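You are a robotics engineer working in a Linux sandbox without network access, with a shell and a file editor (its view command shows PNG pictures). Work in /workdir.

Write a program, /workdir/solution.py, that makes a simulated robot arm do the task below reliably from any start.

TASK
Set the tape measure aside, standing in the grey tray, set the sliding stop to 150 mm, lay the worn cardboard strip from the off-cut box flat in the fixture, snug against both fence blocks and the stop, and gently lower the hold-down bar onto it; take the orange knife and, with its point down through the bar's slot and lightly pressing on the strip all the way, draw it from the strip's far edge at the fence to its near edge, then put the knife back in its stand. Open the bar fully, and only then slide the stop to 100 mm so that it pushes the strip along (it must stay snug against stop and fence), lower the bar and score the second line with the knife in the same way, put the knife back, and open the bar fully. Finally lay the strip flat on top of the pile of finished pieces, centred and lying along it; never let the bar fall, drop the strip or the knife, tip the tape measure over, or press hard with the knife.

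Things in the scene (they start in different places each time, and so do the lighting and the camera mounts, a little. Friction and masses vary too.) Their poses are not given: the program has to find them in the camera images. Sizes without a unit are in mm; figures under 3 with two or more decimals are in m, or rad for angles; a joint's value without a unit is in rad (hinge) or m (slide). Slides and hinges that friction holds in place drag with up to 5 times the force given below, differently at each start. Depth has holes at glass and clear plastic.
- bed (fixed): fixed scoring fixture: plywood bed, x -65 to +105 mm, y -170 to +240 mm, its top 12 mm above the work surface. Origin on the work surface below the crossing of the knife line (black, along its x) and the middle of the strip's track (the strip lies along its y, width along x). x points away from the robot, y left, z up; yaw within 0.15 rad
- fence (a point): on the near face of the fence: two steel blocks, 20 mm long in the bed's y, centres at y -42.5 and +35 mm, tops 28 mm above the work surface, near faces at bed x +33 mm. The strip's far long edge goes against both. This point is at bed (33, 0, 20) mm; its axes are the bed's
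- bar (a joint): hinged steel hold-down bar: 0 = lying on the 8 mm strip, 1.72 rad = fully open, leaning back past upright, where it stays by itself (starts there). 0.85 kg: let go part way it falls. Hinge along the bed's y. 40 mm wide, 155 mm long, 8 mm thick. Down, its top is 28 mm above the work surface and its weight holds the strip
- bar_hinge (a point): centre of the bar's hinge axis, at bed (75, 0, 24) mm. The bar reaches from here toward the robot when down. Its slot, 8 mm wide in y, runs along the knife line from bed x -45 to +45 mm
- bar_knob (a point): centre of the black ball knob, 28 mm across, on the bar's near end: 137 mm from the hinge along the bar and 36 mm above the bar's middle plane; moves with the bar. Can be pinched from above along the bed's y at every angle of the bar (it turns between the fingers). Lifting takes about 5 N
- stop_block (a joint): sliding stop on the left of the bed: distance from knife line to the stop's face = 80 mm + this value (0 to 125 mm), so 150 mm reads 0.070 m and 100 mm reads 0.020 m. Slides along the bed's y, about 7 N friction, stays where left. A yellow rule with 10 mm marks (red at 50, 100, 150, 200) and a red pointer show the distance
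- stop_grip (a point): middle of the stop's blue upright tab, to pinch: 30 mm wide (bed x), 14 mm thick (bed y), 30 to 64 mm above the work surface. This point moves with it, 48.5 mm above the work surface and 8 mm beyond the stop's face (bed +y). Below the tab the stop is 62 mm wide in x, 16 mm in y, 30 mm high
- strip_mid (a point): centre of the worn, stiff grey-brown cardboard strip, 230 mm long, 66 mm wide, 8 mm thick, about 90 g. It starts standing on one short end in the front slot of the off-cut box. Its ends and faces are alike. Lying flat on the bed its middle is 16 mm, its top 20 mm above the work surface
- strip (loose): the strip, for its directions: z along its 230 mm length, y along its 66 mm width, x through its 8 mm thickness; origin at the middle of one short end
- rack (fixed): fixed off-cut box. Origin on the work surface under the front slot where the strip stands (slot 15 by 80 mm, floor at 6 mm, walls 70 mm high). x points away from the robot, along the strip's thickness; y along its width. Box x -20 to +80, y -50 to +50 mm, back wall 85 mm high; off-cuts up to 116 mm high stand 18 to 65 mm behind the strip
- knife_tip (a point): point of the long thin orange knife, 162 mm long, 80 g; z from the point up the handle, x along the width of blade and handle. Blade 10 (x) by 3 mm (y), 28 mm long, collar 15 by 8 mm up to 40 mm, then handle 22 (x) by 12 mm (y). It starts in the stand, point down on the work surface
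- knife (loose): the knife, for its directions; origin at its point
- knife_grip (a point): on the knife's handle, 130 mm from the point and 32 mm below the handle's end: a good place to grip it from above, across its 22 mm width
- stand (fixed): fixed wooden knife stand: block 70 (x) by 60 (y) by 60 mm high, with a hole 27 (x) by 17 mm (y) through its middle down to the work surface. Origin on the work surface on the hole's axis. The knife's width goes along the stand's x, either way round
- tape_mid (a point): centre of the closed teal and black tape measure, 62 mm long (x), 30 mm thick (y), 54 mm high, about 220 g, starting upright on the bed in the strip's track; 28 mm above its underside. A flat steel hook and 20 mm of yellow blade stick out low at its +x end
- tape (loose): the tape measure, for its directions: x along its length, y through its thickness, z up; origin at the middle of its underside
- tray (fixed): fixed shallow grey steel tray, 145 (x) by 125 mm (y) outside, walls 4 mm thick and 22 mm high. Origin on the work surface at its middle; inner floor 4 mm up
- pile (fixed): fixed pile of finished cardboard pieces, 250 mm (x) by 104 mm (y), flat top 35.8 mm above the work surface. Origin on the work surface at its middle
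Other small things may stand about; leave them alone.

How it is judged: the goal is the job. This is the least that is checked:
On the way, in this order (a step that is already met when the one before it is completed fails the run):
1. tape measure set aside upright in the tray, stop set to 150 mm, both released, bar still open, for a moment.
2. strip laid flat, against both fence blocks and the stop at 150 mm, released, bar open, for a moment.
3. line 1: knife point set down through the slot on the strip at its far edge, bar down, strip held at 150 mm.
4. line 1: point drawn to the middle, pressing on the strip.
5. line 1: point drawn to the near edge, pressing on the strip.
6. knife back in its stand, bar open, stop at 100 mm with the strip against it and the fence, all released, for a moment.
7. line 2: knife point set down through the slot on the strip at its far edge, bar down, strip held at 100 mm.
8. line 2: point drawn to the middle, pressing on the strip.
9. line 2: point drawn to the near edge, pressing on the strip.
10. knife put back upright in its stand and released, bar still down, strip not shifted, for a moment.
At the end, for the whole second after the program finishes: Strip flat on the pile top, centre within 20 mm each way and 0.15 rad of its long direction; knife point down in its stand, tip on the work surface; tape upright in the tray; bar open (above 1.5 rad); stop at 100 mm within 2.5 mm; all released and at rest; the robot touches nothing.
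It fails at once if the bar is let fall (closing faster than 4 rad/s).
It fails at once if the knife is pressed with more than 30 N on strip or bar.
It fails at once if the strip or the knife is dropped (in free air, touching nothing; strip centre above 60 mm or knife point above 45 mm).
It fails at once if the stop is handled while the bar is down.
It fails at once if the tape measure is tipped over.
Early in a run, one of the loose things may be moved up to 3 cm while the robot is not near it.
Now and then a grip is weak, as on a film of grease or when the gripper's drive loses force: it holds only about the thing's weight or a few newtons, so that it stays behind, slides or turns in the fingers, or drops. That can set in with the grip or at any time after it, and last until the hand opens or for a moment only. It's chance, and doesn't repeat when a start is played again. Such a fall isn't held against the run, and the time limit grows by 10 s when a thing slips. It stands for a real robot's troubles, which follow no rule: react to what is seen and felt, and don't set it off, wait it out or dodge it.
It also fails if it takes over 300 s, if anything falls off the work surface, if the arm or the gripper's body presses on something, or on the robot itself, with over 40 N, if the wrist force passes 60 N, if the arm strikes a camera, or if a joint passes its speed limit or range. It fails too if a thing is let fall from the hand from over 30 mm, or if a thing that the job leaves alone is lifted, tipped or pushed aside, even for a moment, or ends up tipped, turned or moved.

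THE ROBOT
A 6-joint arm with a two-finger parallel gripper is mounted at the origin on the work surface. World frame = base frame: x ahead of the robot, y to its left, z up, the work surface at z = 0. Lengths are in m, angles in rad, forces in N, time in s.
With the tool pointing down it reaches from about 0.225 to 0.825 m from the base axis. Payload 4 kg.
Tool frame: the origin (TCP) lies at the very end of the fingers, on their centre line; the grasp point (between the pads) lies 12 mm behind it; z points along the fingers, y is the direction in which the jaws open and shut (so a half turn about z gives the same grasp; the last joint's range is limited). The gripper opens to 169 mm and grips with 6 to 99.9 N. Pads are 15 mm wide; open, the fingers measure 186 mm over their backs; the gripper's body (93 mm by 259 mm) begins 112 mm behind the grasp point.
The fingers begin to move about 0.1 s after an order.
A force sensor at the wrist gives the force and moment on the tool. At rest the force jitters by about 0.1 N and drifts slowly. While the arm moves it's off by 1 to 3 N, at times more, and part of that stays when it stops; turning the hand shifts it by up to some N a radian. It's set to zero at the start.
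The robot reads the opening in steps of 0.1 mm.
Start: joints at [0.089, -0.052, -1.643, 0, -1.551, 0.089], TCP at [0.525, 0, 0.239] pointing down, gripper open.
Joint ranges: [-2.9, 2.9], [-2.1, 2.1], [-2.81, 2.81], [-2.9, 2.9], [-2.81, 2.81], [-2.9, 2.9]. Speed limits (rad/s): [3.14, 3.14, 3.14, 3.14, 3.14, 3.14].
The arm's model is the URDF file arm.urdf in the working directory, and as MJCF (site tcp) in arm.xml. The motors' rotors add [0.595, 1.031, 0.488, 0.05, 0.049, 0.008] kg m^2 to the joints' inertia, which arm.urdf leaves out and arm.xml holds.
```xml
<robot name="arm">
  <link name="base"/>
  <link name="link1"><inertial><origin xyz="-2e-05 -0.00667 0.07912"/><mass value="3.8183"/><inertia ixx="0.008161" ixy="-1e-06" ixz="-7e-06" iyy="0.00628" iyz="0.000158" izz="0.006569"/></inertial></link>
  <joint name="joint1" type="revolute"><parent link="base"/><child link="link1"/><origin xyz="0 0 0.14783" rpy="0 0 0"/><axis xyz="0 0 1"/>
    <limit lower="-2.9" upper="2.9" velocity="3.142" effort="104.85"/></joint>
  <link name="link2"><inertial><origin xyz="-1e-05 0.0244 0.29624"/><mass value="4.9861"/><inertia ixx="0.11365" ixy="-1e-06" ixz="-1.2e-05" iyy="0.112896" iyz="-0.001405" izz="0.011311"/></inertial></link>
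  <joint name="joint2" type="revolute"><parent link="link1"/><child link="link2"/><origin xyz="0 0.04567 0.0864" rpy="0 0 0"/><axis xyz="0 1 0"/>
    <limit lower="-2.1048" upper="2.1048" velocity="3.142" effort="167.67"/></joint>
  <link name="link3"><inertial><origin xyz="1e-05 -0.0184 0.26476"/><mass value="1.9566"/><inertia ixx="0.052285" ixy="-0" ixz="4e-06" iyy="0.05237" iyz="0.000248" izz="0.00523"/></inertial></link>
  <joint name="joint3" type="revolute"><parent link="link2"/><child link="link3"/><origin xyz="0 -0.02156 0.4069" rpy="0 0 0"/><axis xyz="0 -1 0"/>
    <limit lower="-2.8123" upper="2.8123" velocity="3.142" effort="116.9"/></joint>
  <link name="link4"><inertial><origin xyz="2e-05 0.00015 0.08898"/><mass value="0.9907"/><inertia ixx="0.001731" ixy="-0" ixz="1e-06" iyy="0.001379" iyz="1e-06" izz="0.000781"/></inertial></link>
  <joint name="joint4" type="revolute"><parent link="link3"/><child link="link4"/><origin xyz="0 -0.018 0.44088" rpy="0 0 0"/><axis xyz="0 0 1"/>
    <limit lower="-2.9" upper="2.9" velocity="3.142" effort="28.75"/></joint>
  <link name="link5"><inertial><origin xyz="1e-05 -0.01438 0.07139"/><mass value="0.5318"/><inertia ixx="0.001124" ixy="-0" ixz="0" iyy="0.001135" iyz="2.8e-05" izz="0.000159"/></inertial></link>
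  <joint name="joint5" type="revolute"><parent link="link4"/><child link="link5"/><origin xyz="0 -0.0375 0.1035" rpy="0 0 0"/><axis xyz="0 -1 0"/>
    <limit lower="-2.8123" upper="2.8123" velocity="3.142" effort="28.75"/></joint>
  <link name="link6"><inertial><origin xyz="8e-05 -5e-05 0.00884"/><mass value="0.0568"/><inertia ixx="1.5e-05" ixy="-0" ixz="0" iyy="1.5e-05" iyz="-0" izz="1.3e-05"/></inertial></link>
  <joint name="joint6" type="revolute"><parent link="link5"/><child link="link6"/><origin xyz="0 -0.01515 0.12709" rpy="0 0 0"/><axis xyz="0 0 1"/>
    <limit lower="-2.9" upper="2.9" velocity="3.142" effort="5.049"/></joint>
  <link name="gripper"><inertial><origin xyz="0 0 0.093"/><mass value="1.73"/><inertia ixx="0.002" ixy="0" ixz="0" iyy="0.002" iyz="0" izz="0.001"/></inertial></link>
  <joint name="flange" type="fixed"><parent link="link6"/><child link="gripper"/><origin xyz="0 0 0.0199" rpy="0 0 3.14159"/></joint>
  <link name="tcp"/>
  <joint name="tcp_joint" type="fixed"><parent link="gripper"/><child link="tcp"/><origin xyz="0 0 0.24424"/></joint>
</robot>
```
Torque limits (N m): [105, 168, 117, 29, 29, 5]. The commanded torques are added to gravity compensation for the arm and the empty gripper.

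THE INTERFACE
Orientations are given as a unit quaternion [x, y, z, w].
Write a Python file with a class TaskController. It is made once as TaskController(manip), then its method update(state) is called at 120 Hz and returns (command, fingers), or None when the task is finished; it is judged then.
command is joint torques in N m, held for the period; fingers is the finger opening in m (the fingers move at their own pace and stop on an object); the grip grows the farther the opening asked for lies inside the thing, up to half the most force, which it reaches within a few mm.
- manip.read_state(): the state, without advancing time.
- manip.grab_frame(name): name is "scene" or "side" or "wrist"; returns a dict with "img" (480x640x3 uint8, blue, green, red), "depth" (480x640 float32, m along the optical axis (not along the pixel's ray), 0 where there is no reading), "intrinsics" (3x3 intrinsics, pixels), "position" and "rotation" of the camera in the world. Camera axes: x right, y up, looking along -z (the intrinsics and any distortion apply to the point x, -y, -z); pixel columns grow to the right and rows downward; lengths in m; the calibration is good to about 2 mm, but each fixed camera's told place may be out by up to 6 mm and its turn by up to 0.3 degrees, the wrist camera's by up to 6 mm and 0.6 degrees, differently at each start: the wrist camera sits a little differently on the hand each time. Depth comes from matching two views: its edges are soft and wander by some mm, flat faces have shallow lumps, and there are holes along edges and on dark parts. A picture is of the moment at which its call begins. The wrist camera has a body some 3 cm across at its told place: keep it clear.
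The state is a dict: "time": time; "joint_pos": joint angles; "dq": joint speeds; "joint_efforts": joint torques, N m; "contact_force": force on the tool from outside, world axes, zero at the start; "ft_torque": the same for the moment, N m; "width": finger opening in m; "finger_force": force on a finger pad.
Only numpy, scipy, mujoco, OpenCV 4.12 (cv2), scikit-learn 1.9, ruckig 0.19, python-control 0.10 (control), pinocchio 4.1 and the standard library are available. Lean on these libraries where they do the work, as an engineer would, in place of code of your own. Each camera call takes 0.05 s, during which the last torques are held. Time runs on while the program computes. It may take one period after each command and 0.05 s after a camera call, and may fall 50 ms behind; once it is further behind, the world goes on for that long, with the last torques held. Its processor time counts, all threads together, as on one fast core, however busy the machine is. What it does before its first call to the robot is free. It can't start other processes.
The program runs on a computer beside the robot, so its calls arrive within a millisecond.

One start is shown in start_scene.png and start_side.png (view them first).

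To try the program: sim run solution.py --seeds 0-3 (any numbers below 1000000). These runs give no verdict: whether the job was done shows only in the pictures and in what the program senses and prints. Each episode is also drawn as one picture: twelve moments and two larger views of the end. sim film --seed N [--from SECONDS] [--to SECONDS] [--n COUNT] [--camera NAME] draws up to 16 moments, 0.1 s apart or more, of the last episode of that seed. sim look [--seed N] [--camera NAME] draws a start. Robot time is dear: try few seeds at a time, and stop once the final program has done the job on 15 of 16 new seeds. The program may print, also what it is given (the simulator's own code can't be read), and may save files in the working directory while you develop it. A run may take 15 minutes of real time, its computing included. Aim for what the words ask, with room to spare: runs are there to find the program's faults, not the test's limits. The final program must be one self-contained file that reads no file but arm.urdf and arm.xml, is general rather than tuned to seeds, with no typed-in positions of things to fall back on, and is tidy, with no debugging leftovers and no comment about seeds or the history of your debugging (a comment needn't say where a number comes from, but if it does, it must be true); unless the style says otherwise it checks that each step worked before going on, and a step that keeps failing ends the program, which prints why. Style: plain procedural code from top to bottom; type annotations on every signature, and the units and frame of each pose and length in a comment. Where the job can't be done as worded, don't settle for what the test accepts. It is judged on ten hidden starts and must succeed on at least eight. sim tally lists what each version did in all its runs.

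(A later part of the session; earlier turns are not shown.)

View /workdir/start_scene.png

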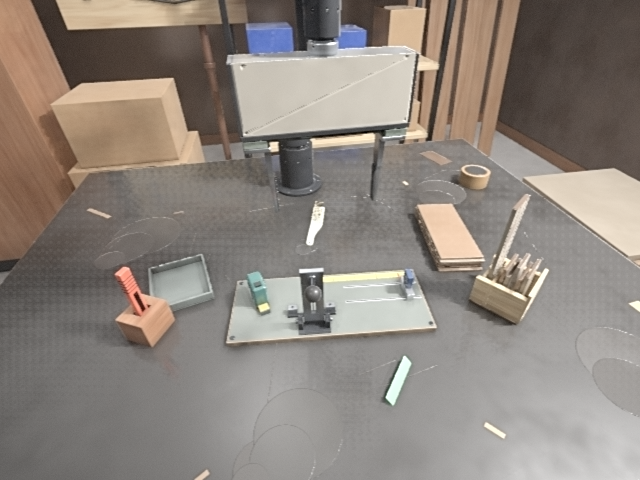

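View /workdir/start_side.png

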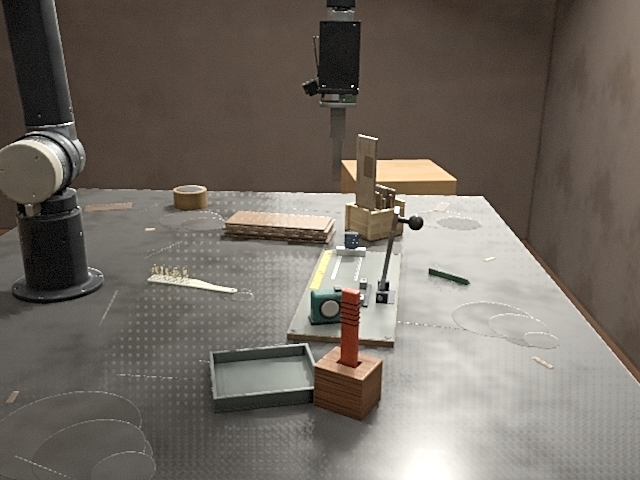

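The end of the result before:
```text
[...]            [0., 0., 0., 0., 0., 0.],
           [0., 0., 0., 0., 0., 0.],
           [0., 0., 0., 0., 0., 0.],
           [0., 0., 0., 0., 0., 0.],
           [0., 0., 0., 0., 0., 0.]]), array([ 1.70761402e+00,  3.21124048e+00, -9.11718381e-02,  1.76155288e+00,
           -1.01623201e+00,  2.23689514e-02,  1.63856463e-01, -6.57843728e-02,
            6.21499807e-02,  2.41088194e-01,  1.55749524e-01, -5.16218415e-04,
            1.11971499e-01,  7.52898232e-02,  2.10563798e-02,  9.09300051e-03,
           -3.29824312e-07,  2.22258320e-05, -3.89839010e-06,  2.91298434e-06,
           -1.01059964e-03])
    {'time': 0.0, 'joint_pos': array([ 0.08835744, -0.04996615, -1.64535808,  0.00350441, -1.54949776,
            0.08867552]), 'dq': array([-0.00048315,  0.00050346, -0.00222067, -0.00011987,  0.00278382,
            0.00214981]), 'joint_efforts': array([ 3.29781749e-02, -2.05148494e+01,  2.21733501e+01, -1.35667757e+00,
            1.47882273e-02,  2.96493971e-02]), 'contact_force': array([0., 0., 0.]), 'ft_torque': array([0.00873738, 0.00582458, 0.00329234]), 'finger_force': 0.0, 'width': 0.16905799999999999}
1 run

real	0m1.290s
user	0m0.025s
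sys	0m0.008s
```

```bash
cd /workdir; sed -i 's/mujoco.mj_fullM(M,H,D.qM) if hasattr(D,.qM.) else //' dev/probe1.py; time sim run dev/probe1.py --seeds 1; ls dev/data
```

```text
seed 1: ran (16.07 s, 0.11 s of it while the program computed)
  peaks (forces smoothed over 0.04 s; joint_speed as a share of its limit): {'wrist_N': 8.2, 'joint_speed': 0.82}
  printed:
    {'time': 0.0, 'joint_pos': array([ 0.08835744, -0.04996615, -1.64535808,  0.00350441, -1.54949776,
            0.08867552]), 'dq': array([-0.00048315,  0.00050346, -0.00222067, -0.00011987,  0.00278382,
            0.00214981]), 'joint_efforts': array([ 3.29781749e-02, -2.05148494e+01,  2.21733501e+01, -1.35667757e+00,
            1.47882273e-02,  2.96493971e-02]), 'contact_force': array([0., 0., 0.]), 'ft_torque': array([0.00873738, 0.00582458, 0.00329234]), 'finger_force': 0.0, 'width': 0.16905799999999999}
    [0.52454538 0.00112262 0.23582424] [[ 9.99993464e-01 -4.01584931e-04 -3.59318609e-03]
     [-3.90090753e-04 -9.99994807e-01  3.19901107e-03]
     [-3.59445210e-03 -3.19758849e-03 -9.99988428e-01]]
    {'intrinsics': array([[343.73651813,   0.        , 325.89320201],
           [  0.        , 343.73651813, 239.52126108],
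           [  0.        ,   0.        ,   1.        ]]), 'position': array([ 1.04078898, -0.10615528,  0.52897147]), 'rotation': array([0.33853195, 0.27414802, 0.57376968, 0.69356135]), 'name': 'scene', 'q': array([ 0.08835744, -0.04996615, -1.64535808,  0.00350441, -1.54949776,
            0.08867552]), 't': 0.0, 'width': 0.16905799999999999}
    {'intrinsics': array([[628.09922414,   0.        , 322.05575045],
           [  0.        , 628.09922414, 251.85370295],
           [  0.        ,   0.        ,   1.        ]]), 'position': array([ 0.5401278 , -1.09169082,  0.46056089]), 'rotation': array([5.84405234e-01, 1.68368259e-02, 7.76847023e-04, 8.11286904e-01]), 'name': 'side', 'q': array([ 0.08836852, -0.05001005, -1.64533328,  0.00347938, -1.54948929,
            0.08863492]), 't': 0.0667, 'width': 0.16905799999999999}
    {'intrinsics': array([[364.80886348,   0.        , 321.60753332],
           [  0.        , 364.80886348, 236.70691158],
           [  0.        ,   0.        ,   1.        ]]), 'position': array([ 0.59680798, -0.01770349,  0.46074664]), 'rotation': array([ 0.07387268, -0.07605752,  0.70332578, -0.70291601]), 'name': 'wrist', 'q': array([ 0.08839584, -0.04995641, -1.6453291 ,  0.00353986, -1.54948906,
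            0.08870848]), 't': 0.1333, 'width': 0.16905799999999999}
seed 1 drawn, picture: /workdir/pics/film_2_1.png
1 run
p1_1799224820852.pkl

real	0m16.690s
user	0m0.031s
sys	0m0.000s
```

View /workdir/pics/film_2_1.png

```bash
cd /workdir; cat > dev/an1.py <<'EOF'
import pickle,glob,numpy as np,cv2,sys
sys.path.insert(0,'dev')
from probe1 import *
import matplotlib; matplotlib.use('Agg'); import matplotlib.pyplot as plt
log,fr=pickle.load(open(glob.glob('dev/data/p1_*')[0],'rb'))
W=[f for f in fr if f['name']=='wrist']
for f in W:
    p,R,_=fk(f['q']); Rc=Rot.from_quat(f['rotation']).as_matrix()
    print(np.round(R.T@(f['position']-p),5), np.round(Rot.from_matrix(R.T@Rc).as_rotvec(),4),f['width'])
print(R.T@Rc)
cv2.imwrite('pics/a.png',np.vstack([np.hstack([f['img'] for f in W[i:i+3]]) for i in (0,3,6)]))
def hm(f):
    K=f['intrinsics'];v,u=np.mgrid[:480,:640];d=f['depth']
    P=np.dstack([(u-K[0,2])/K[0,0]*d,-(v-K[1,2])/K[1,1]*d,-d])@Rot.from_quat(f['rotation']).as_matrix().T+f['position']
    im=cv2.applyColorMap(np.clip((P[...,2]+0.01)/0.09*255,0,255).astype(np.uint8),cv2.COLORMAP_TURBO); im[d==0]=0
    return im
cv2.imwrite('pics/b.png',np.vstack([np.hstack([hm(f) for f in W[i:i+3]]) for i in (0,3,6)]))
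cv2.imwrite('pics/c.png',np.vstack([np.hstack([f['img'] for f in fr[-2:]]),np.hstack([hm(f) for f in fr[-2:]])]))
A=lambda k:np.array([l[k] for l in log])
t=A('time');fig,ax=plt.subplots(6,1,figsize=(18,14))
ax[0].plot(t,A('qr')-A('joint_pos'));ax[1].plot(t,A('dq'));ax[2].plot(t,A('tau'));ax[3].plot(t,A('contact_force'));ax[4].plot(t,A('width'),t,A('wc'));ax[5].plot(t,[ (fk(l['qr'])[0]-fk(l['joint_pos'])[0])*1e3 for l in log])
ax[0].legend('123456')
for a in ax:a.grid()
plt.tight_layout();plt.savefig('pics/d.png')
EOF
python3 dev/an1.py
```

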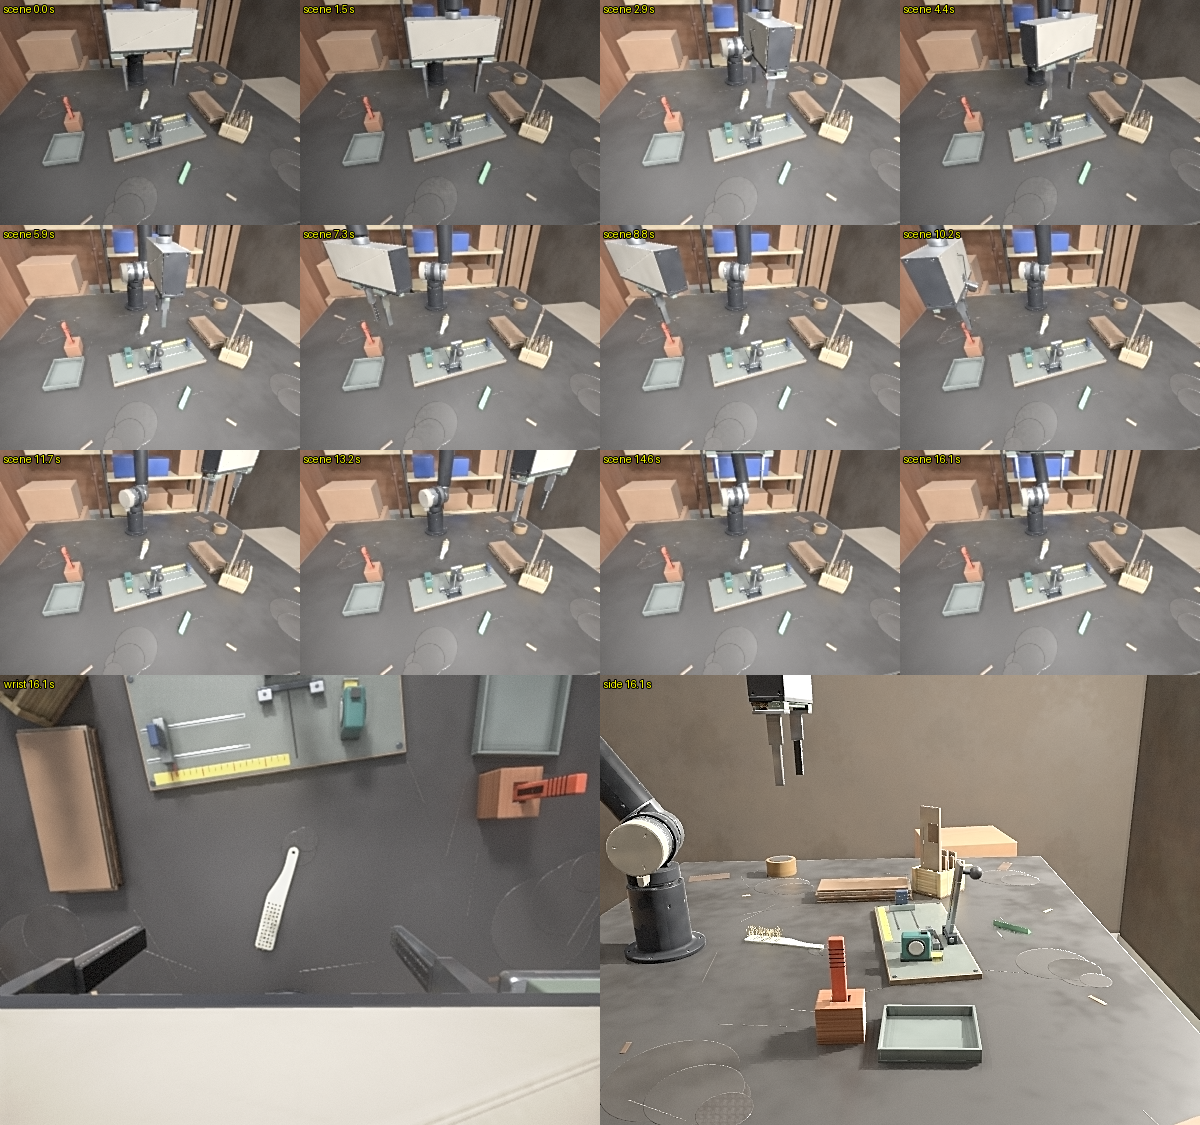

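```text
[ 0.07145  0.0181  -0.22523] [2.1107 2.1118 0.2211] 0.16905799999999999
[ 0.07148  0.01809 -0.22525] [2.1107 2.1118 0.2211] 0.16905799999999999
[ 0.07148  0.01809 -0.22519] [2.1107 2.1118 0.2211] 0.16905799999999999
[ 0.07147  0.01807 -0.22522] [2.1107 2.1118 0.2213] 0.10001
[ 0.07147  0.01807 -0.22519] [2.1107 2.1118 0.2212] 0.050005
[ 0.07144  0.01804 -0.2252 ] [2.1108 2.1117 0.2212] 0.000411
[ 0.07148  0.01806 -0.22517] [2.1106 2.1118 0.2212] 0.16905799999999999
[ 0.07149  0.0181  -0.22519] [2.1106 2.1118 0.2212] 0.16905799999999999
[ 0.07146  0.01808 -0.22525] [2.1108 2.1118 0.221 ] 0.16905799999999999
[[-4.71181998e-04  9.78284279e-01  2.07267093e-01]
 [ 9.99999863e-01  5.07849559e-04 -1.23701768e-04]
 [-2.26275997e-04  2.07267007e-01 -9.78284384e-01]]
```

View /workdir/pics/a.png

View /workdir/pics/b.png

View /workdir/pics/c.png

View /workdir/pics/d.png

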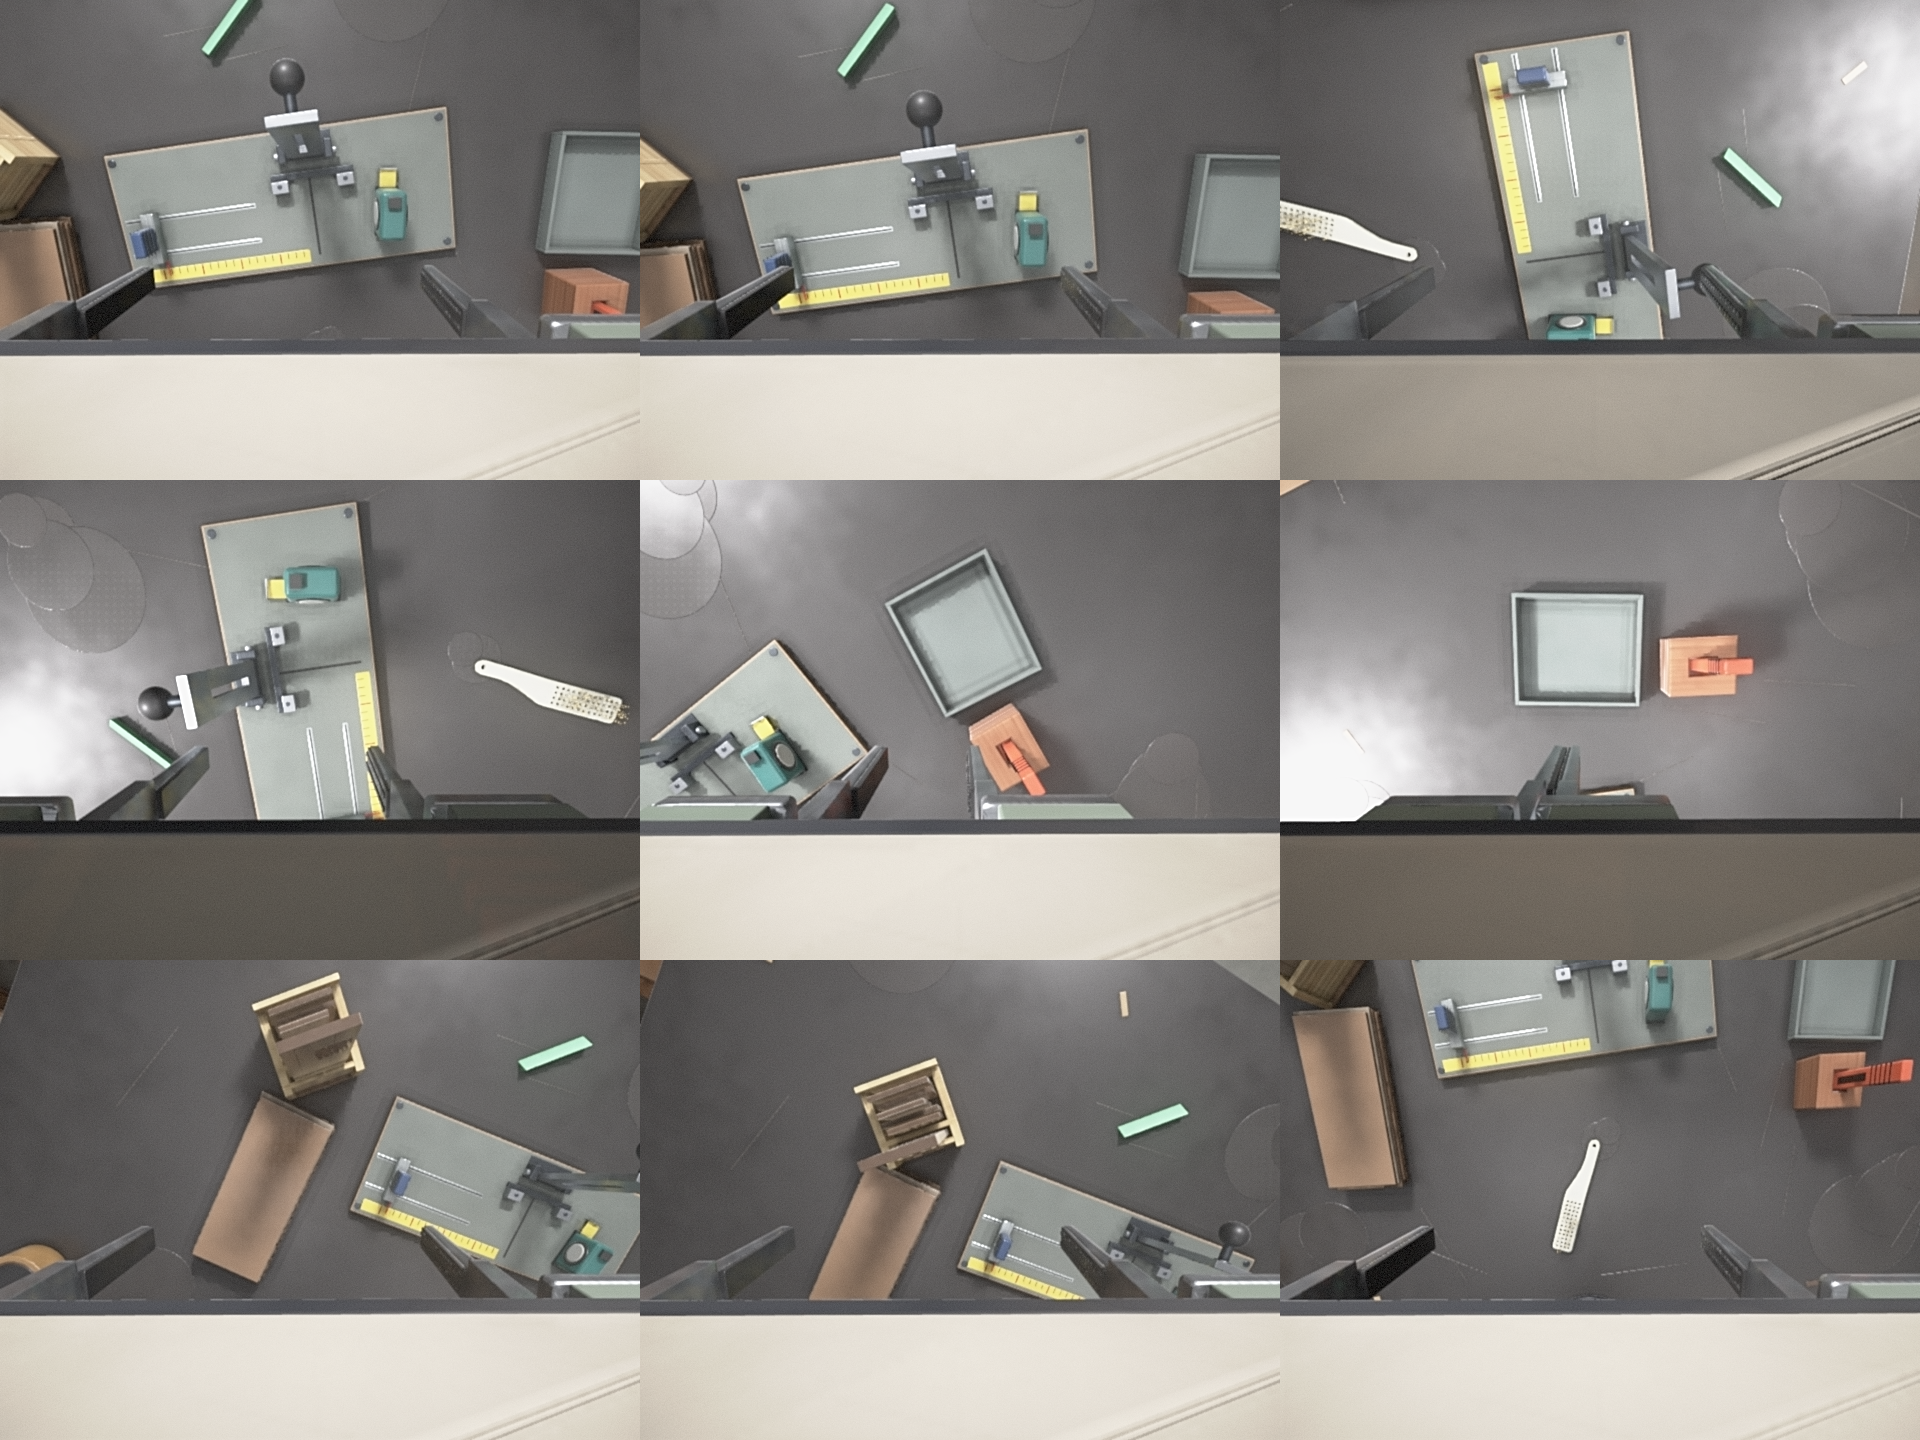

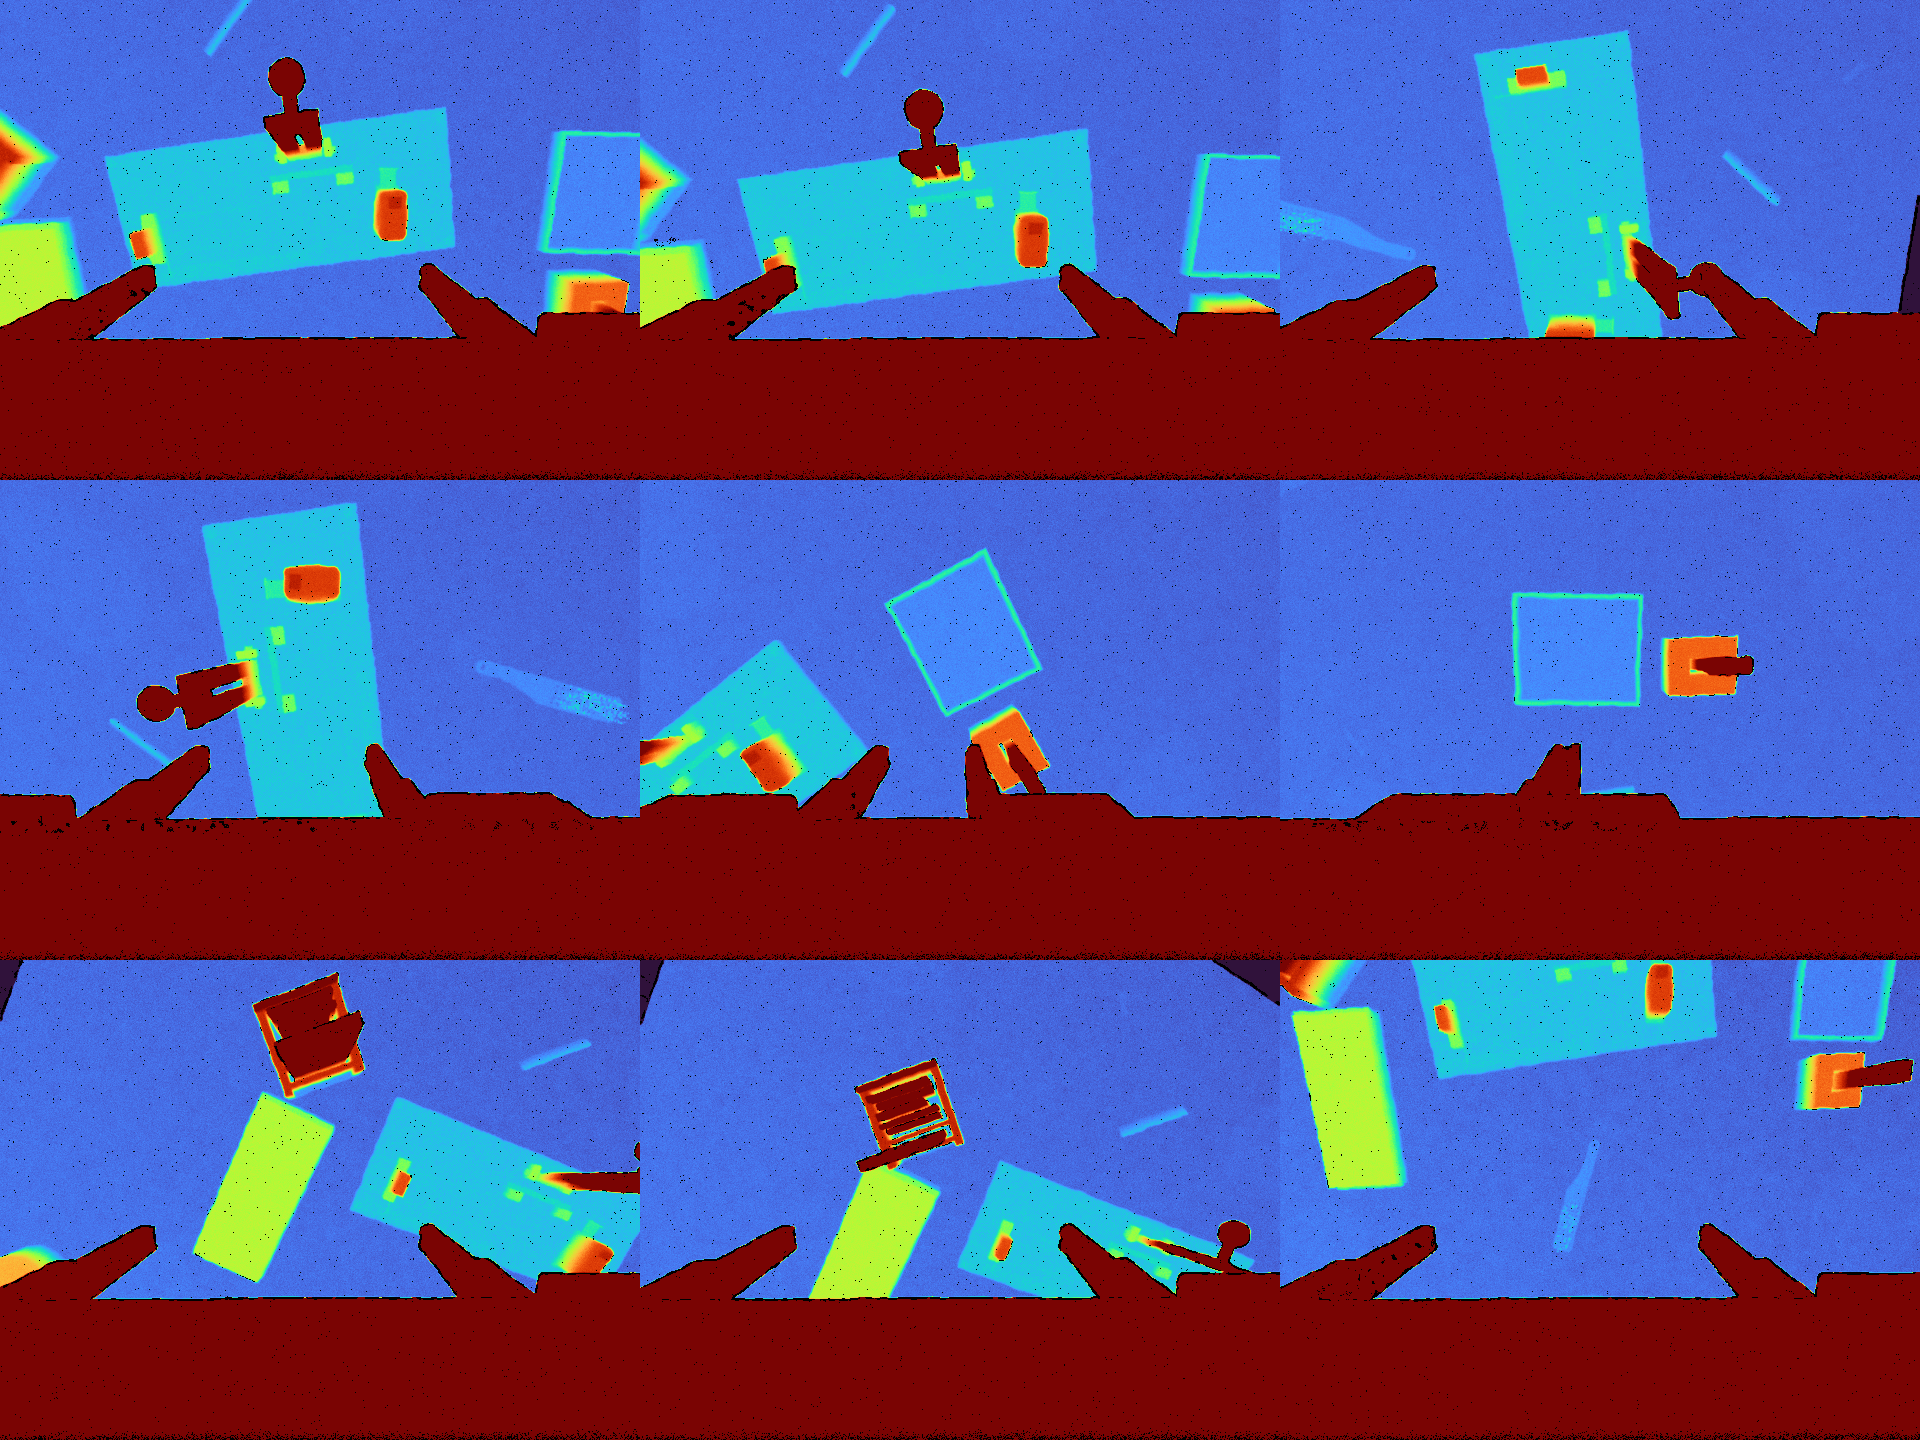

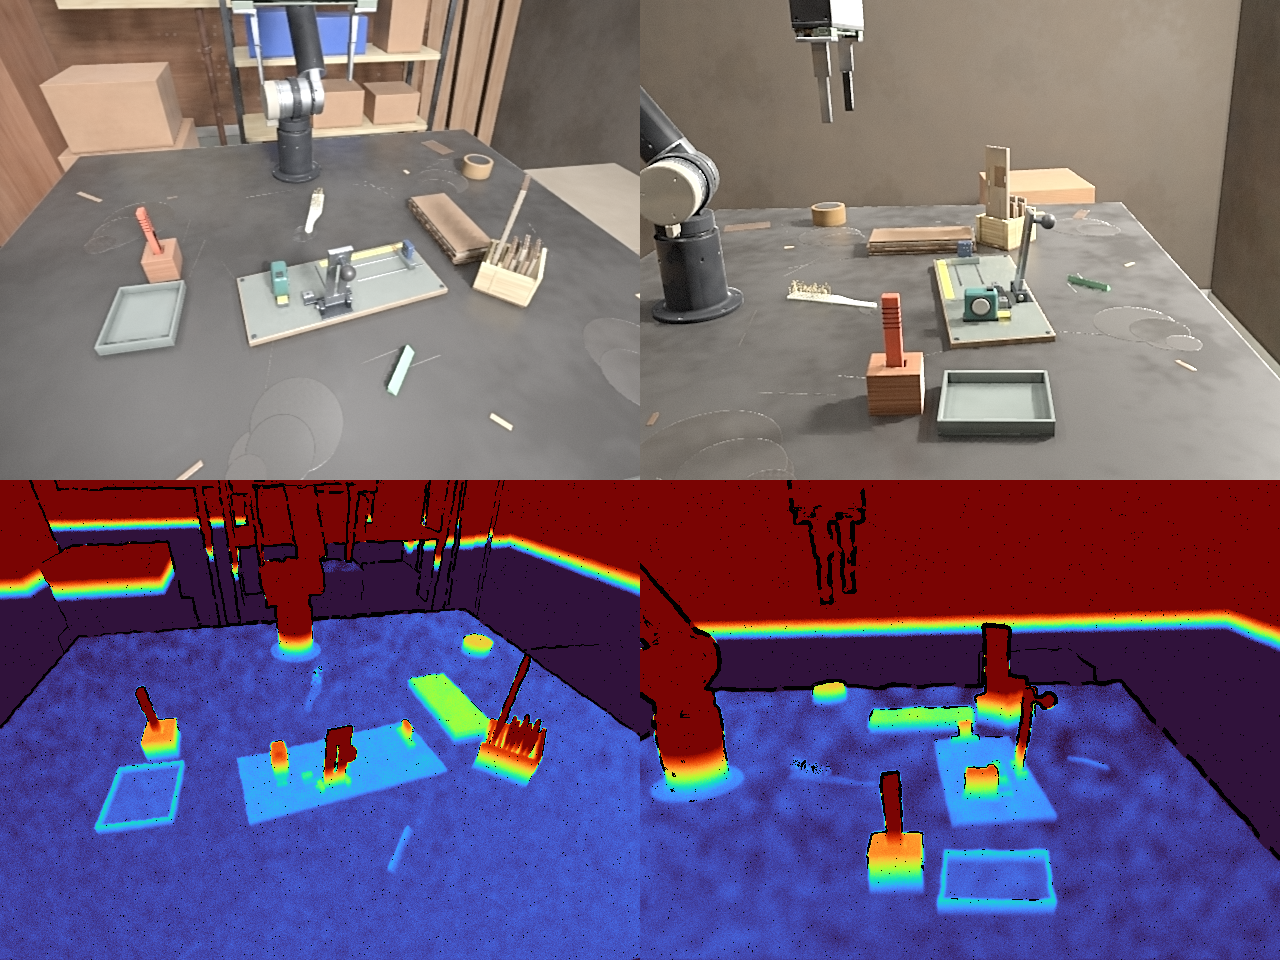

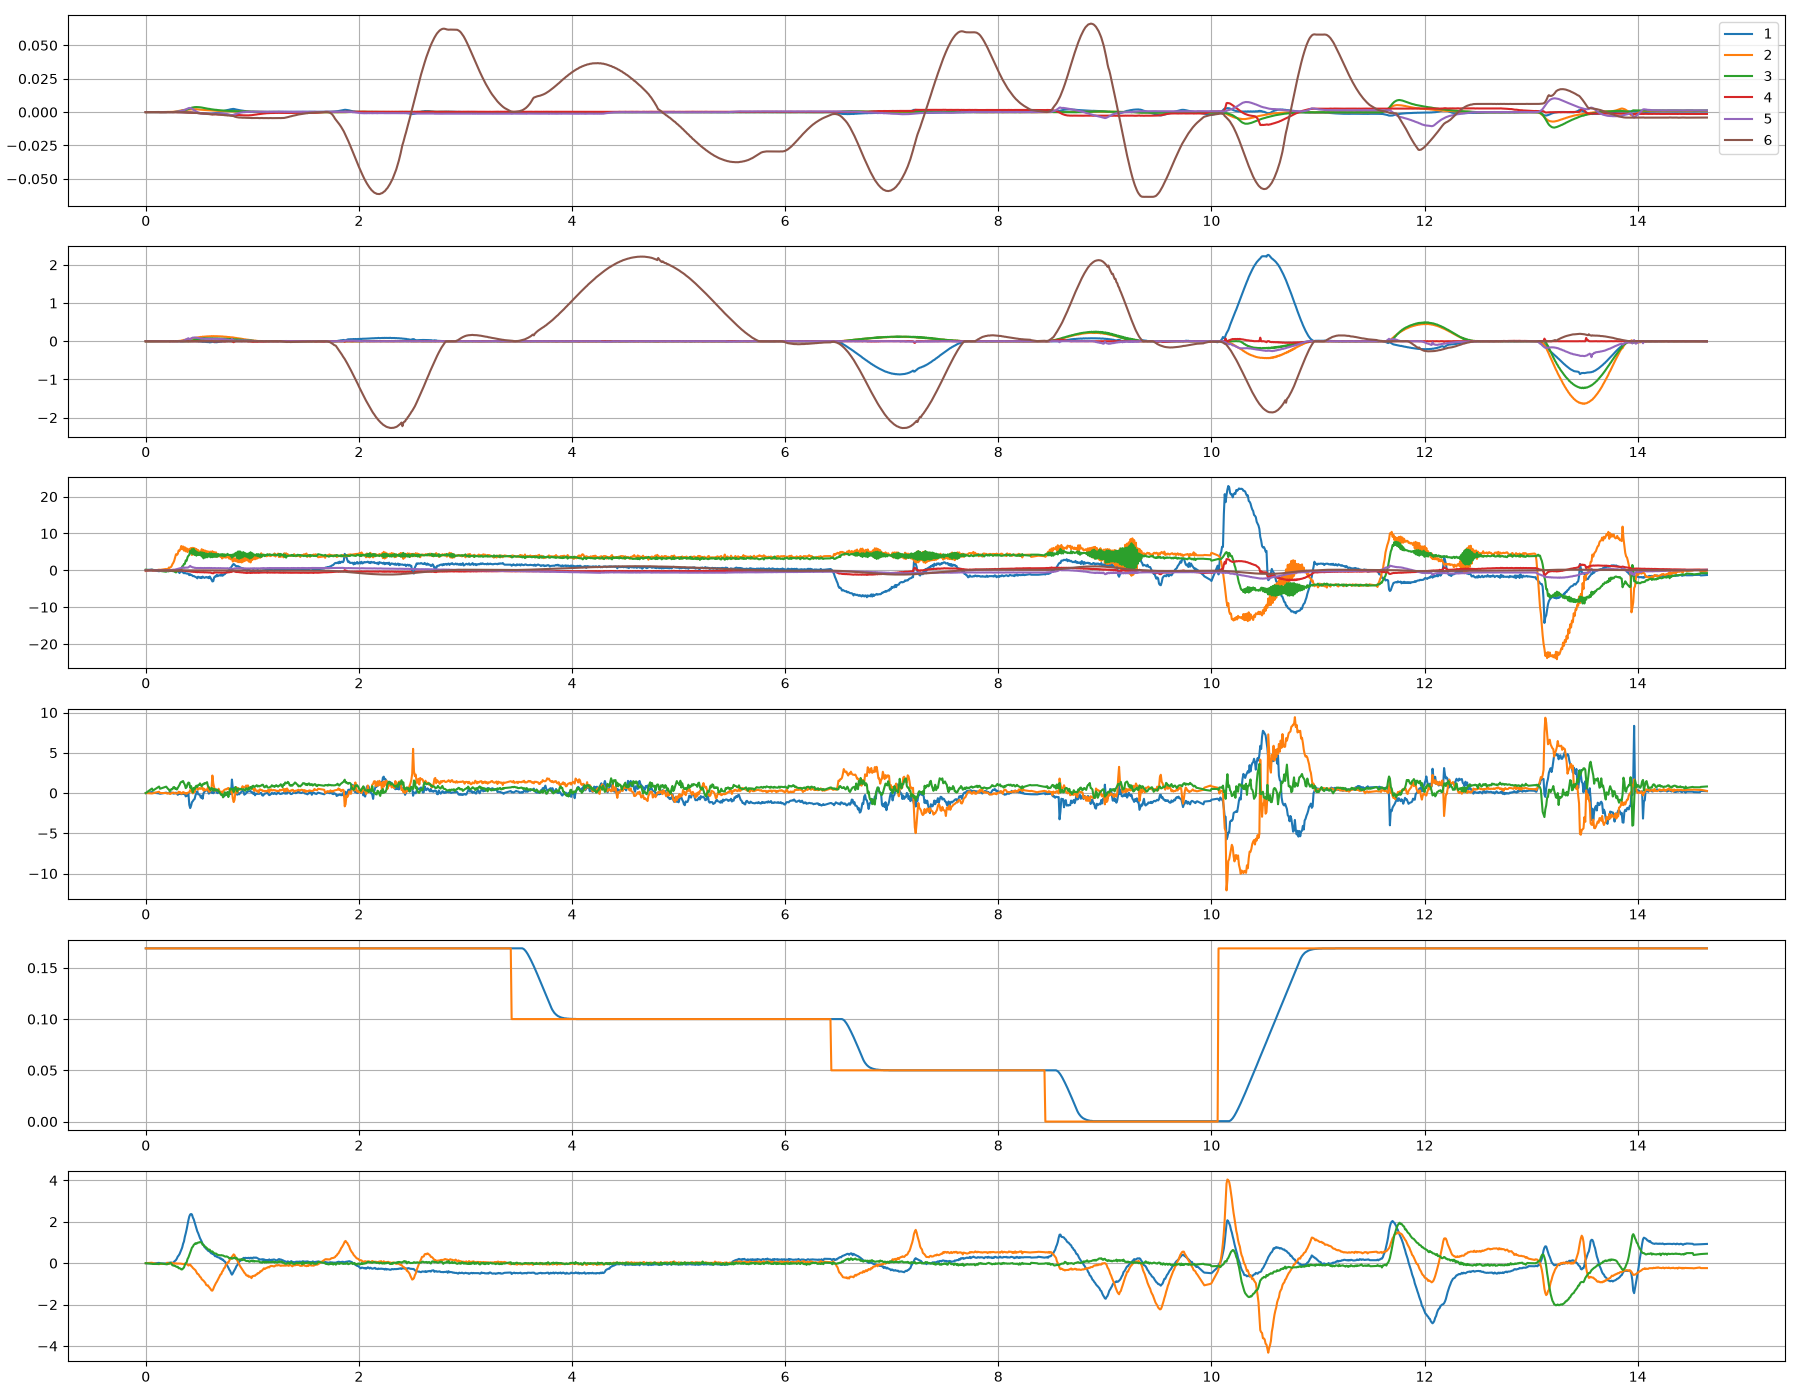

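```bash
cd /workdir; cat > dev/an2.py <<'EOF'
import pickle,glob,numpy as np,cv2,sys
sys.path.insert(0,'dev')
from probe1 import *
import matplotlib; matplotlib.use('Agg'); import matplotlib.pyplot as plt
log,fr=pickle.load(open(glob.glob('dev/data/p1_*')[0],'rb'))
A=lambda k:np.array([l[k] for l in log])
t=A('time');q=A('joint_pos');dq=A('dq');tau=A('tau');eff=A('joint_efforts')
from scipy.signal import savgol_filter as sg
a=sg(dq,11,2,deriv=1,delta=1/120,axis=0); ts=sg(tau,11,2,axis=0)
res=[];G=[]
Mg=mujoco.MjModel.from_xml_path('arm.xml');Dg=mujoco.MjData(Mg)
for i in range(len(t)):
    D.qpos[:]=q[i];D.qvel[:]=dq[i];mujoco.mj_forward(M,D);H=np.zeros((6,6));mujoco.mj_fullM(M,D,H)
    res.append(ts[i]-H@a[i]-D.qfrc_bias)
    Dg.qpos[:]=q[i];mujoco.mj_forward(Mg,Dg);G.append(Dg.qfrc_bias.copy())
res=np.array(res);G=np.array(G)
print(np.round(H,3))
fig,ax=plt.subplots(4,3,figsize=(18,14));ax=ax.ravel()
for j in range(6): ax[j].scatter(dq[:,j],res[:,j],s=3,c=t);ax[j].grid()
m=(t>8.9)&(t<9.5)
ax[6].plot(t[m],dq[m][:,1:5],'.-');ax[7].plot(t[m],tau[m][:,1:3],'.-');ax[7].plot(t[m],(eff-G)[m][:,1:3],'--')
ax[8].plot(t[m][1:],(np.diff(q[m],axis=0)*120)[:,1:5],'.-')
m=(t>10)&(t<10.4);ax[9].plot(t[m],tau[m][:,0],'.-');ax[9].plot(t[m],(eff-G)[m][:,0],'.-')
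m=(t>14.2);ax[10].plot(t[m],q[m]-q[m][0]);ax[11].plot(t,A('ft_torque'))
print(dq[m].std(0),q[m].std(0),np.unique(np.round(np.diff(t),4)))
plt.tight_layout();plt.savefig('pics/d.png')
EOF
python3 dev/an2.py
```

View /workdir/pics/d.png

```text
[[ 1.138e+00 -6.300e-02  5.000e-03  1.320e-01  2.100e-02 -1.000e-03]
 [-6.300e-02  2.750e+00 -7.030e-01  4.500e-02  1.270e-01  0.000e+00]
 [ 5.000e-03 -7.030e-01  1.597e+00 -5.800e-02  3.000e-02 -0.000e+00]
 [ 1.320e-01  4.500e-02 -5.800e-02  1.540e-01  7.000e-03 -0.000e+00]
 [ 2.100e-02  1.270e-01  3.000e-02  7.000e-03  1.560e-01 -0.000e+00]
 [-1.000e-03  0.000e+00 -0.000e+00 -0.000e+00 -0.000e+00  9.000e-03]]
[0.001216   0.00166572 0.00131468 0.00111857 0.00156116 0.0013271 ] [2.93550800e-05 2.70153701e-05 3.66252274e-05 2.39183721e-05
 3.08079073e-05 3.77622434e-05] [0.0083 0.0084 0.0583 0.0584]
```

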